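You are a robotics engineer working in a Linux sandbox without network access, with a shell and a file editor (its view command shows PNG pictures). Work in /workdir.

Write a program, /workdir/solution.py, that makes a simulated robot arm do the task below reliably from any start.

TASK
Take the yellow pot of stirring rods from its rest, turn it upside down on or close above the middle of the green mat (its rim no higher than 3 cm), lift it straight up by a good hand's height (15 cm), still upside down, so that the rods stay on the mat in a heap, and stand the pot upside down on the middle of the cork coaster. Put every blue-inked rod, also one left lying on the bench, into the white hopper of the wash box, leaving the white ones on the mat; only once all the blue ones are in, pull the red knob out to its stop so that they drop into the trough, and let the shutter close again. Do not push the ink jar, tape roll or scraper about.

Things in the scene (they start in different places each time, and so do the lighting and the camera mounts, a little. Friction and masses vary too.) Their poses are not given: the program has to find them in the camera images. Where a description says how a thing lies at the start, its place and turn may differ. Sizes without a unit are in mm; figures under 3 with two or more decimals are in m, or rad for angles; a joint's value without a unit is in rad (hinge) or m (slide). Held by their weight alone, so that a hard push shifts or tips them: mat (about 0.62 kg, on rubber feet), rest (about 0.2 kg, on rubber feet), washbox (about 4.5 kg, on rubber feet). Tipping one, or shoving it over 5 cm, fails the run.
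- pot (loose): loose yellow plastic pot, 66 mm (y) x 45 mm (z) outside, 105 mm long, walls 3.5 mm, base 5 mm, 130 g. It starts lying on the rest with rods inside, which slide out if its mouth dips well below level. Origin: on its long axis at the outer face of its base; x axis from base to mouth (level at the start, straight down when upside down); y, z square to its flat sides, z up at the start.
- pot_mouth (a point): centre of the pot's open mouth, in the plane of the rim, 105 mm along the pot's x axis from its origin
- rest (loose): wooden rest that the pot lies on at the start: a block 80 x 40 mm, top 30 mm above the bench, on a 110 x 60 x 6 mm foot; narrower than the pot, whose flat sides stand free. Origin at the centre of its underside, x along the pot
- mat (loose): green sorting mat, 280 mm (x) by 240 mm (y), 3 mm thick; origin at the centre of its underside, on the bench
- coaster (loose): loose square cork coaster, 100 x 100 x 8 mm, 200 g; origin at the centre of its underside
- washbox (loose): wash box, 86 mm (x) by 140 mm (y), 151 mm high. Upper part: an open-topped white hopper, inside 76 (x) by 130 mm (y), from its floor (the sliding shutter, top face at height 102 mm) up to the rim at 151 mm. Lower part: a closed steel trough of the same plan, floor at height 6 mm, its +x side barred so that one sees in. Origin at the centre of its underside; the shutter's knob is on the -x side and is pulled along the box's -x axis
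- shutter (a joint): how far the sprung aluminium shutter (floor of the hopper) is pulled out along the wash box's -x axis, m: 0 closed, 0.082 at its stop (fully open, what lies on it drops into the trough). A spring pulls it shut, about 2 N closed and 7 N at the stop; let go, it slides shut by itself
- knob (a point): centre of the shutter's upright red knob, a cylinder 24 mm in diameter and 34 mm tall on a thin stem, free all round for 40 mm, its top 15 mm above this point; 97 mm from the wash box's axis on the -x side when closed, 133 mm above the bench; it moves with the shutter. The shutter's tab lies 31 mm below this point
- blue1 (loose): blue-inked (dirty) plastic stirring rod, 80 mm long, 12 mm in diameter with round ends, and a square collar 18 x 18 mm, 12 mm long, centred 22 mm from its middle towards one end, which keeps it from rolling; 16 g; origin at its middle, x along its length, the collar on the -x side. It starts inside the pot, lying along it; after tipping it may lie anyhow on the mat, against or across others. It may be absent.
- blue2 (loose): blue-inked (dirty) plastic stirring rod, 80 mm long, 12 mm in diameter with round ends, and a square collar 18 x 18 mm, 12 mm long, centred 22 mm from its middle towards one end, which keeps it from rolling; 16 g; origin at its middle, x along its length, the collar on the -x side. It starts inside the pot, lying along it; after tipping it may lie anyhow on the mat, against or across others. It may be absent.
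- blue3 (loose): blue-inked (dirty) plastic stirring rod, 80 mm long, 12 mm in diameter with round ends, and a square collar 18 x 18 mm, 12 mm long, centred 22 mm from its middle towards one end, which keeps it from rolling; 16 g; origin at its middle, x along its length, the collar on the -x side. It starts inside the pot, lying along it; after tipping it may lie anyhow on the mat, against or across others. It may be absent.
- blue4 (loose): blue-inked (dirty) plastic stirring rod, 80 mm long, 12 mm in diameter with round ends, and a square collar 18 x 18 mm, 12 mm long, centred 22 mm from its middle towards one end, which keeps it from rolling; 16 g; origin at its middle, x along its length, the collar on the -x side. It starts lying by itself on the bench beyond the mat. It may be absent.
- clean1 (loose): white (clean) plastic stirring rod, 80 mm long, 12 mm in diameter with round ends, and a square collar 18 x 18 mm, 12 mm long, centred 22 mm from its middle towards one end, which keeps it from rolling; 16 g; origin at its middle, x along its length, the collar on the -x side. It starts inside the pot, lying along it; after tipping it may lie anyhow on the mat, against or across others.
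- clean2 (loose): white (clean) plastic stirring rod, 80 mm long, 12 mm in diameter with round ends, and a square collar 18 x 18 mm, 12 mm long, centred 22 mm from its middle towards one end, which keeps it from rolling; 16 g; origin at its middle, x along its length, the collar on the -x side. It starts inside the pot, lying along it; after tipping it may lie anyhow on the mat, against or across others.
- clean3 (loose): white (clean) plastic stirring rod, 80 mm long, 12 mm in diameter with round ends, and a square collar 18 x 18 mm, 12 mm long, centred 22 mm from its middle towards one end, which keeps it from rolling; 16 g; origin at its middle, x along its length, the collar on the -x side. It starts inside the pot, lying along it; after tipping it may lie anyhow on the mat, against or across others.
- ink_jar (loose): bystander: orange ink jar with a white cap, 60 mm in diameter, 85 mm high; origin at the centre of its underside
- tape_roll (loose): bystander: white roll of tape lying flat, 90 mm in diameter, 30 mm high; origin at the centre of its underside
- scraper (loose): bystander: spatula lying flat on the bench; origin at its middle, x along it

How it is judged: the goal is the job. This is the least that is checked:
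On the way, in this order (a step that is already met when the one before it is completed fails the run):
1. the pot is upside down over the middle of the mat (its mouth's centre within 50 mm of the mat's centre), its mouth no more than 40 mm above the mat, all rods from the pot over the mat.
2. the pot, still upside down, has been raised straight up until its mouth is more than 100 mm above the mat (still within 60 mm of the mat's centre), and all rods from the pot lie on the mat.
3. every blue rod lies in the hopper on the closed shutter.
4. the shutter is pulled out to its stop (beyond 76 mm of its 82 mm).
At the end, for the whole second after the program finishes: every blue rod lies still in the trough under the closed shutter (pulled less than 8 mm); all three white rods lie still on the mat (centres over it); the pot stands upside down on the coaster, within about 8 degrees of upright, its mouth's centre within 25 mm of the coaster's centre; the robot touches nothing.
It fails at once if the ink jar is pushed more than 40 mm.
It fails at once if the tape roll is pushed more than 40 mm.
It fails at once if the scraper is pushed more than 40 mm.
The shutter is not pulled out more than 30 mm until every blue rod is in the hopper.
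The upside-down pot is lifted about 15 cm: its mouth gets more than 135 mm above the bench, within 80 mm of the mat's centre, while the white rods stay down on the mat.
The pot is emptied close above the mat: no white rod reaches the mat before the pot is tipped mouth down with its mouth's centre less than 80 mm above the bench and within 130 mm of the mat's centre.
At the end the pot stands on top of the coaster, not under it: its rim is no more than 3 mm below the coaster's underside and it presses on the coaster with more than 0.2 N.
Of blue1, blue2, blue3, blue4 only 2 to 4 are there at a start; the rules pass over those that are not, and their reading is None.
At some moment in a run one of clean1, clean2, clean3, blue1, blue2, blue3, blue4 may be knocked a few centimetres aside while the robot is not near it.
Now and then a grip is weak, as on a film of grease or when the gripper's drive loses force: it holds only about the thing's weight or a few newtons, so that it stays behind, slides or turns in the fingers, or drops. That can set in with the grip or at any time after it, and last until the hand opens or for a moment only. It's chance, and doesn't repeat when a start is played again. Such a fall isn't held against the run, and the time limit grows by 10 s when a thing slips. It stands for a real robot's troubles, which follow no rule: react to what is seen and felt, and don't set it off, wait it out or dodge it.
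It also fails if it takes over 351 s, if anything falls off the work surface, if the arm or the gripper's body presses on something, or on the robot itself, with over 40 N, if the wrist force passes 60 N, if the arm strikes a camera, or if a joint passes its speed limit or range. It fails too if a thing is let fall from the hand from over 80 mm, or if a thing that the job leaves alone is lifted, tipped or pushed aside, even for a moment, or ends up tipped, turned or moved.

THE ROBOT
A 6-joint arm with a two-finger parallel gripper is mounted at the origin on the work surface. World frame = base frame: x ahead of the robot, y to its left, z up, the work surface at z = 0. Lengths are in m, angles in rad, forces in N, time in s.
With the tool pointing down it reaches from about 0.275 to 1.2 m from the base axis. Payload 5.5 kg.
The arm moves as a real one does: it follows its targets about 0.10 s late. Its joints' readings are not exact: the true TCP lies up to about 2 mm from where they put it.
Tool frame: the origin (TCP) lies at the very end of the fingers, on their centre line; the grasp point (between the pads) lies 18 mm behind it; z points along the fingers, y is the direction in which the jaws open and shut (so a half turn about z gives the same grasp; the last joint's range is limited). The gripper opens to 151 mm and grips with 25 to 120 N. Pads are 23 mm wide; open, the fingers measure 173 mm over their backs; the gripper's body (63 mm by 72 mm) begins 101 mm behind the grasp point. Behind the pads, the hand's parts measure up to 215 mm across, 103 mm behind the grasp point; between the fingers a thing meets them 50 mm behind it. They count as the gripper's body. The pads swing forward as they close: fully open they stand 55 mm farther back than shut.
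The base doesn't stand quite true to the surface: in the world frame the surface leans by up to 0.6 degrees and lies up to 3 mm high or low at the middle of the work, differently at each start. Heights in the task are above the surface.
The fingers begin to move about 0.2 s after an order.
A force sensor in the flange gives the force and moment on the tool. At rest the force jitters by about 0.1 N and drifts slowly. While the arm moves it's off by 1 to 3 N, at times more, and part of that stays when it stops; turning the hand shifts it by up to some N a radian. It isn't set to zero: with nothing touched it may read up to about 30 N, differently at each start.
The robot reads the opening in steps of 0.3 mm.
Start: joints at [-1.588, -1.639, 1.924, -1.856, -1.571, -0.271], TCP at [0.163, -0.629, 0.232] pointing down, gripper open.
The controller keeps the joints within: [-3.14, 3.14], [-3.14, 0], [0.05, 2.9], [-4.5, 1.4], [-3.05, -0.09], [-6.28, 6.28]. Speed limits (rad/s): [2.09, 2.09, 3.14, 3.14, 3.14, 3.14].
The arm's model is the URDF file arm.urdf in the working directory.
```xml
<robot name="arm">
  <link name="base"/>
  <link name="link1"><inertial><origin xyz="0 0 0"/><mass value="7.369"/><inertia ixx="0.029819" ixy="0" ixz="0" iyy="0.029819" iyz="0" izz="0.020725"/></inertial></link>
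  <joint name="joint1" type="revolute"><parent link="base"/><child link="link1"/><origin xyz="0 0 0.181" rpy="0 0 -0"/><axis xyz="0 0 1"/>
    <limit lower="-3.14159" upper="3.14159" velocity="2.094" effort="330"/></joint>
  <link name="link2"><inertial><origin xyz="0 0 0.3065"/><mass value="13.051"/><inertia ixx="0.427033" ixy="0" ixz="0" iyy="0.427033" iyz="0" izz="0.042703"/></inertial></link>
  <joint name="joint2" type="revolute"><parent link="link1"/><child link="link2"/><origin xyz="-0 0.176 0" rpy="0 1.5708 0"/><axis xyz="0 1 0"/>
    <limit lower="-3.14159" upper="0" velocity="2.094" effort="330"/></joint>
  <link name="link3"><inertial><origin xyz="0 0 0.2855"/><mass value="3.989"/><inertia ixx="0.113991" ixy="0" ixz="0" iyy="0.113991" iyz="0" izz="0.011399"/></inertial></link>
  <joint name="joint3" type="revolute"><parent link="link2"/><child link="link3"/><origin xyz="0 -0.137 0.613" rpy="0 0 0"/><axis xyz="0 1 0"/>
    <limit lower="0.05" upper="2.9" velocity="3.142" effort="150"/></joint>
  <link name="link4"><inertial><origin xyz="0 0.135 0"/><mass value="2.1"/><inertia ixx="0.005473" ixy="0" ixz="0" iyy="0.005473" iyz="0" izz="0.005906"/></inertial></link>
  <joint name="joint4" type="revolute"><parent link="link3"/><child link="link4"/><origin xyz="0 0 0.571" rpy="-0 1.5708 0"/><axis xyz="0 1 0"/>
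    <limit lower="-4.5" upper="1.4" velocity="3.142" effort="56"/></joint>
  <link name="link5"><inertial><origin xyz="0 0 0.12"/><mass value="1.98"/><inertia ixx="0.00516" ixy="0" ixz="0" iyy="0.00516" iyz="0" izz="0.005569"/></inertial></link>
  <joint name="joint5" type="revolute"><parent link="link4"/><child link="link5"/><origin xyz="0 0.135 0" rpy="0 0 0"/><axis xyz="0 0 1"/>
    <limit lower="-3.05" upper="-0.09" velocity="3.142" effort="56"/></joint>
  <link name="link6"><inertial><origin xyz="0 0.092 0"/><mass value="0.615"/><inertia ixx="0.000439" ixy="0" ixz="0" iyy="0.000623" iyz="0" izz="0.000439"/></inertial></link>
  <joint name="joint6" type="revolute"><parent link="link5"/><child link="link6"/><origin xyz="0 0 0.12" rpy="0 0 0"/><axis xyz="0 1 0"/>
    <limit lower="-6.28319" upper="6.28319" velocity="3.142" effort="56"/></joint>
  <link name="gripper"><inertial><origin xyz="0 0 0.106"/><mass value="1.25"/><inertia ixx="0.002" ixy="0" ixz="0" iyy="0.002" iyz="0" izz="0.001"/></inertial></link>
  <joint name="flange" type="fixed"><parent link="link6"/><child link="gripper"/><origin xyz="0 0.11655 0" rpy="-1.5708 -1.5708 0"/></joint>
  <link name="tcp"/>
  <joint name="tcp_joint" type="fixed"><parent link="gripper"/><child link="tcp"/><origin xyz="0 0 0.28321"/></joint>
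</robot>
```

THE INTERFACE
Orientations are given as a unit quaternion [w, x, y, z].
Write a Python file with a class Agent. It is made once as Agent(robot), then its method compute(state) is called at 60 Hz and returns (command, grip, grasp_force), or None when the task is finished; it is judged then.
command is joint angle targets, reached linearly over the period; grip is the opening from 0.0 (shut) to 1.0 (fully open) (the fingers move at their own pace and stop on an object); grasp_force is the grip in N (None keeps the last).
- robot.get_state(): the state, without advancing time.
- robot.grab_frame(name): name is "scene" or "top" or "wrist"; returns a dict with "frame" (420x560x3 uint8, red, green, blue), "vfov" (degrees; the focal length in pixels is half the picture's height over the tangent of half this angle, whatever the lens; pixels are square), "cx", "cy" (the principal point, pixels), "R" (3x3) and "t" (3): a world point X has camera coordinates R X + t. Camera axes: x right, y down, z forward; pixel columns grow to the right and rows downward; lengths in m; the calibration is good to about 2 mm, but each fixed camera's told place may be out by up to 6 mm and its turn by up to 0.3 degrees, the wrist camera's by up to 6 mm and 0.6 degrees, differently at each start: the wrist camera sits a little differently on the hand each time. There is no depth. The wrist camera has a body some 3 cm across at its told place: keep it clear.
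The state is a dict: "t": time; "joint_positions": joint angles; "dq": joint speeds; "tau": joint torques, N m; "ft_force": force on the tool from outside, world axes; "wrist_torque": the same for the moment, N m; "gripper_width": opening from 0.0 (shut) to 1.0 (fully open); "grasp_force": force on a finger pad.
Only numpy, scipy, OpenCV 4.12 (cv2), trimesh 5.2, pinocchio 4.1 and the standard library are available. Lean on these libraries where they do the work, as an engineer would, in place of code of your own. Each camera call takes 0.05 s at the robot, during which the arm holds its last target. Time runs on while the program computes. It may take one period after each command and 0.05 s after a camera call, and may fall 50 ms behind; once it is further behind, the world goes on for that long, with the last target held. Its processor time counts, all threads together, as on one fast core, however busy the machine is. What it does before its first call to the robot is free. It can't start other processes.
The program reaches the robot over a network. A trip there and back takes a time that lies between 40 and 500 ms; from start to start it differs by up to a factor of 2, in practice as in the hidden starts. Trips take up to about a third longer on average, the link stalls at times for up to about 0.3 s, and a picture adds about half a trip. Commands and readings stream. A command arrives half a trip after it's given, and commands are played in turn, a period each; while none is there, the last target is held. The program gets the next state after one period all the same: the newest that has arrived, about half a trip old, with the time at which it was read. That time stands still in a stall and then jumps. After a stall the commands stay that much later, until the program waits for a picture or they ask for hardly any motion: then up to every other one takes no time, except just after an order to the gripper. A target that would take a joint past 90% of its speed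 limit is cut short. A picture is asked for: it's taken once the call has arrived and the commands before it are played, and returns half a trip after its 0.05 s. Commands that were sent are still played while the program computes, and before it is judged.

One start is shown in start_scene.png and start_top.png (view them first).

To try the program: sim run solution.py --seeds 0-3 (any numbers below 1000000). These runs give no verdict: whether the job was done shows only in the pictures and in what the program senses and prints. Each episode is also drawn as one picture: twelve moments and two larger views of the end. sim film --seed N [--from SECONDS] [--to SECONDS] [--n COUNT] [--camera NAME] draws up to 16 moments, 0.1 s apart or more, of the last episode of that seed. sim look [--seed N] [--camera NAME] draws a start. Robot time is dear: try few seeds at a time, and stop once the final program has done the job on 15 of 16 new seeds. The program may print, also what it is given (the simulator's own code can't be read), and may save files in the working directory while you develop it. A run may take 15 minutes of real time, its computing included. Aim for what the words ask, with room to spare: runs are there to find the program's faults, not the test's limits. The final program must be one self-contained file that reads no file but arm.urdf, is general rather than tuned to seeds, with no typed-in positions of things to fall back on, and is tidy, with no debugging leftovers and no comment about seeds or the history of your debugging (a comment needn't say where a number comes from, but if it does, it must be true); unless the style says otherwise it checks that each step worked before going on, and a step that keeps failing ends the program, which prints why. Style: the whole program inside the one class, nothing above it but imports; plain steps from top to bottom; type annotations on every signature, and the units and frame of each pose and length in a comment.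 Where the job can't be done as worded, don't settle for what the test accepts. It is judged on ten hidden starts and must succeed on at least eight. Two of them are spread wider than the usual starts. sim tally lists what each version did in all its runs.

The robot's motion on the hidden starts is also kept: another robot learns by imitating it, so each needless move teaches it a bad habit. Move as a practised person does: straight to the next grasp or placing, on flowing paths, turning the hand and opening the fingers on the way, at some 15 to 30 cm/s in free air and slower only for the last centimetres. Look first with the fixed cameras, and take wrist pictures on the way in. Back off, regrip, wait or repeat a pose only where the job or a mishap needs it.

View /workdir/start_scene.png

View /workdir/start_top.png

```bash
cd /workdir; ls -la; sim --help; sim run --help; sim look --help; sim film --help; nproc; python --version
```

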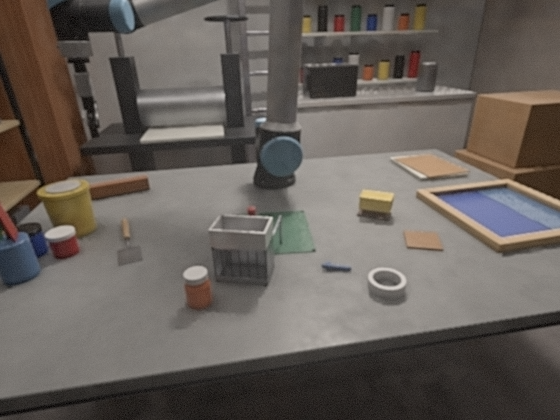

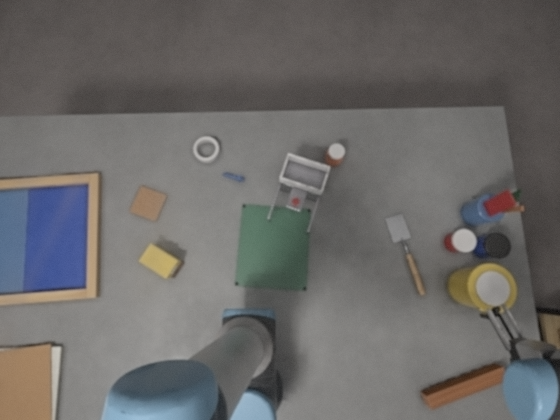

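```text
total 600
drwxr-xr-x  3 agent agent   4096 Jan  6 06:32 .
drwxr-xr-x 23 root  root    4096 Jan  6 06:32 ..
-rw-r--r--  1 agent agent   2863 Jan  1  1970 arm.urdf
drwxr-xr-x  2 agent agent   4096 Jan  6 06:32 pics
-rw-r--r--  1 agent agent 327546 Jan  1  1970 start_scene.png
-rw-r--r--  1 agent agent 268479 Jan  1  1970 start_top.png
usage: sim [-h] {run,look,film,tally} ...

positional arguments:
  {run,look,film,tally}

options:
  -h, --help            show this help message and exit
usage: sim run [-h] [--seeds SEEDS] [--film] program

positional arguments:
  program

options:
  -h, --help     show this help message and exit
  --seeds SEEDS
  --film
usage: sim look [-h] [--seed SEED] [--camera CAMERA]

options:
  -h, --help       show this help message and exit
  --seed SEED
  --camera CAMERA
usage: sim film [-h] [--seed SEED] [--from START] [--to STOP] [--n N]
                [--camera CAMERA]

options:
  -h, --help       show this help message and exit
  --seed SEED
  --from START
  --to STOP
  --n N
  --camera CAMERA
4
Python 3.13.15
```

```bash
cd /workdir; cat arm.urdf | head -5; for s in 0 1 2 3 4 5 6 7; do sim look --seed $s --camera top; done; sim look --seed 0 --camera wrist; sim look --seed 0; ls pics; sim tally
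```

```text
<robot name="arm">
  <link name="base"/>
  <link name="link1"><inertial><origin xyz="0 0 0"/><mass value="7.369"/><inertia ixx="0.029819" ixy="0" ixz="0" iyy="0.029819" iyz="0" izz="0.020725"/></inertial></link>
  <joint name="joint1" type="revolute"><parent link="base"/><child link="link1"/><origin xyz="0 0 0.181" rpy="0 0 -0"/><axis xyz="0 0 1"/>
    <limit lower="-3.14159" upper="3.14159" velocity="2.094" effort="330"/></joint>
picture: /workdir/pics/look_1.png
picture: /workdir/pics/look_2.png
picture: /workdir/pics/look_3.png
picture: /workdir/pics/look_4.png
picture: /workdir/pics/look_5.png
picture: /workdir/pics/look_6.png
picture: /workdir/pics/look_7.png
picture: /workdir/pics/look_8.png
picture: /workdir/pics/look_9.png
picture: /workdir/pics/look_10.png
look_1.png
look_10.png
look_2.png
look_3.png
look_4.png
look_5.png
look_6.png
look_7.png
look_8.png
look_9.png
no runs yet
```

```bash
cd /workdir; python -c "
import cv2,numpy as np
im=[cv2.imread(f'pics/look_{i}.png') for i in range(1,11)]
print([i.shape for i in im])
cv2.imwrite('m.png',np.vstack([np.hstack(im[0:3]),np.hstack(im[3:6]),np.hstack(im[6:9])]))
"
```

View /workdir/m.png

View /workdir/pics/look_10.png

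```text
[(420, 560, 3), (420, 560, 3), (420, 560, 3), (420, 560, 3), (420, 560, 3), (420, 560, 3), (420, 560, 3), (420, 560, 3), (420, 560, 3), (420, 560, 3)]
```

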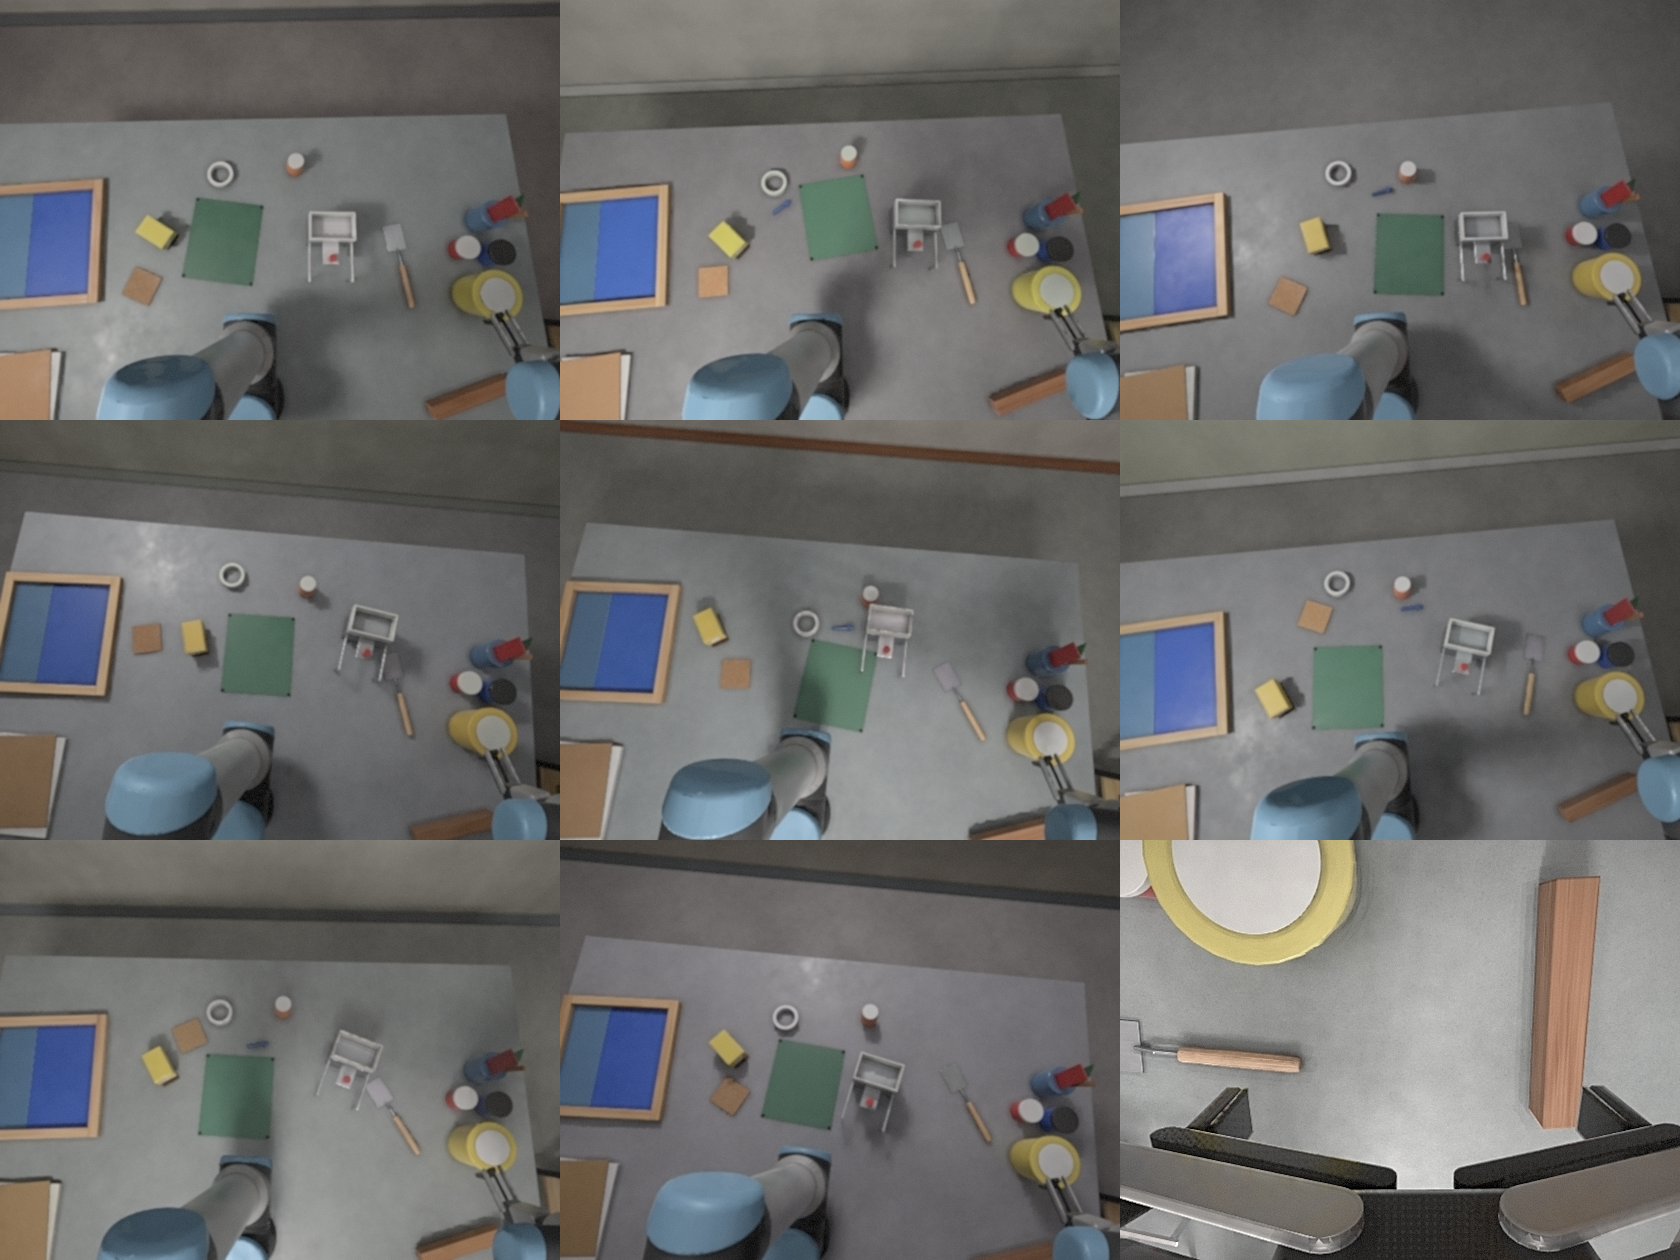

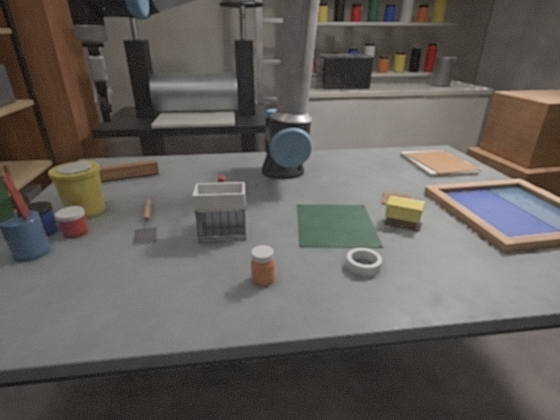

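```bash
cd /workdir; mkdir -p dev data; cat > dev/probe0.py <<'E'
import pickle, time, numpy as np
class Agent:
    def __init__(s, robot):
        s.r=robot; s.n=0
    def compute(s, st):
        s.n+=1
        if s.n==1:
            d={'st':st}
            for c in ('top','scene','wrist'):
                d[c]=s.r.grab_frame(c); print(c,{k:(v if k!='frame' else v.shape) for k,v in d[c].items()}, s.r.get_state()['t'])
            print(st)
            pickle.dump(d,open(f'data/p0_{time.time():.0f}.pkl','wb'))
            s.q=st['joint_positions']
        if s.n<20:
            print(st['t'],end=' ')
            return s.q,1.0,40
E
sim run dev/probe0.py --seeds 0; ls data pics
```

```text
seed 0: ran (2.19 s)
  peaks (forces smoothed over 0.04 s; joint_speed as a share of its limit): {'wrist_N': 0.06, 'joint_speed': 0.0}
  printed:
    top {'frame': (420, 560, 3), 'vfov': 61.33651299942918, 'cx': 280.25161489663634, 'cy': 208.3481374434907, 'R': array([[-0.02409578, -0.99967888, -0.00784427],
           [-0.9739678 ,  0.02524375, -0.22527645],
           [ 0.22540212,  0.00221185, -0.97426331]]), 't': array([-0.08067149,  0.59811965,  1.11266835])} 0.1333
    scene {'frame': (420, 560, 3), 'vfov': 61.358130337099155, 'cx': 282.042017889311, 'cy': 213.83462878488155, 'R': array([[ 0.13557639,  0.99069937,  0.01156691],
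           [ 0.45073986, -0.0512784 , -0.8911813 ],
           [-0.88229962,  0.12603681, -0.45349984]]), 't': array([ 3.82778253e-04, -1.74380427e-01,  1.56651966e+00])} 0.2667
    wrist {'frame': (420, 560, 3), 'vfov': 55.6439653731293, 'cx': 281.92528253660885, 'cy': 203.83097798353938, 'R': array([[-0.96817302, -0.25027998,  0.00096969],
           [-0.23828544,  0.9229451 ,  0.30231175],
           [-0.07655755,  0.29245901, -0.95320862]]), 't': array([0.00389083, 0.55867089, 0.6545794 ])} 0.4667
    {'t': 0.0, 'joint_positions': array([-1.58800915, -1.63870489,  1.92421764, -1.85629664, -1.57080006,
           -0.27102401]), 'dq': array([ 1.47136110e-03, -7.82203251e-04, -3.29629875e-03, -3.65318198e-04,
           -2.40340280e-03,  1.49057192e-05]), 'tau': array([-1.66133562e-01, -3.96398745e+01, -4.72997429e+01, -4.55695247e+00,
           -1.64710439e-03,  1.80583420e-03]), 'ft_force': array([  8.1259579 ,  15.77400866, -26.43140973]), 'wrist_torque': array([ 0.54856408, -0.02358409,  0.15538558]), 'grasp_force': 0.0, 'gripper_width': 1.0005039787798409}
    0.0 0.4833 0.4917 0.5167 0.5333 0.5417 0.5583 0.5833 0.5917 0.6167 0.625 0.6417 0.6667 0.6833 0.7 0.7 0.7167 0.7167 0.7167 
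seed 0 drawn, picture: /workdir/pics/film_1_0.png
1 run
data:
p0_1799217211.pkl

pics:
film_1_0.png
look_1.png
look_10.png
look_2.png
look_3.png
look_4.png
look_5.png
look_6.png
look_7.png
look_8.png
look_9.png
```

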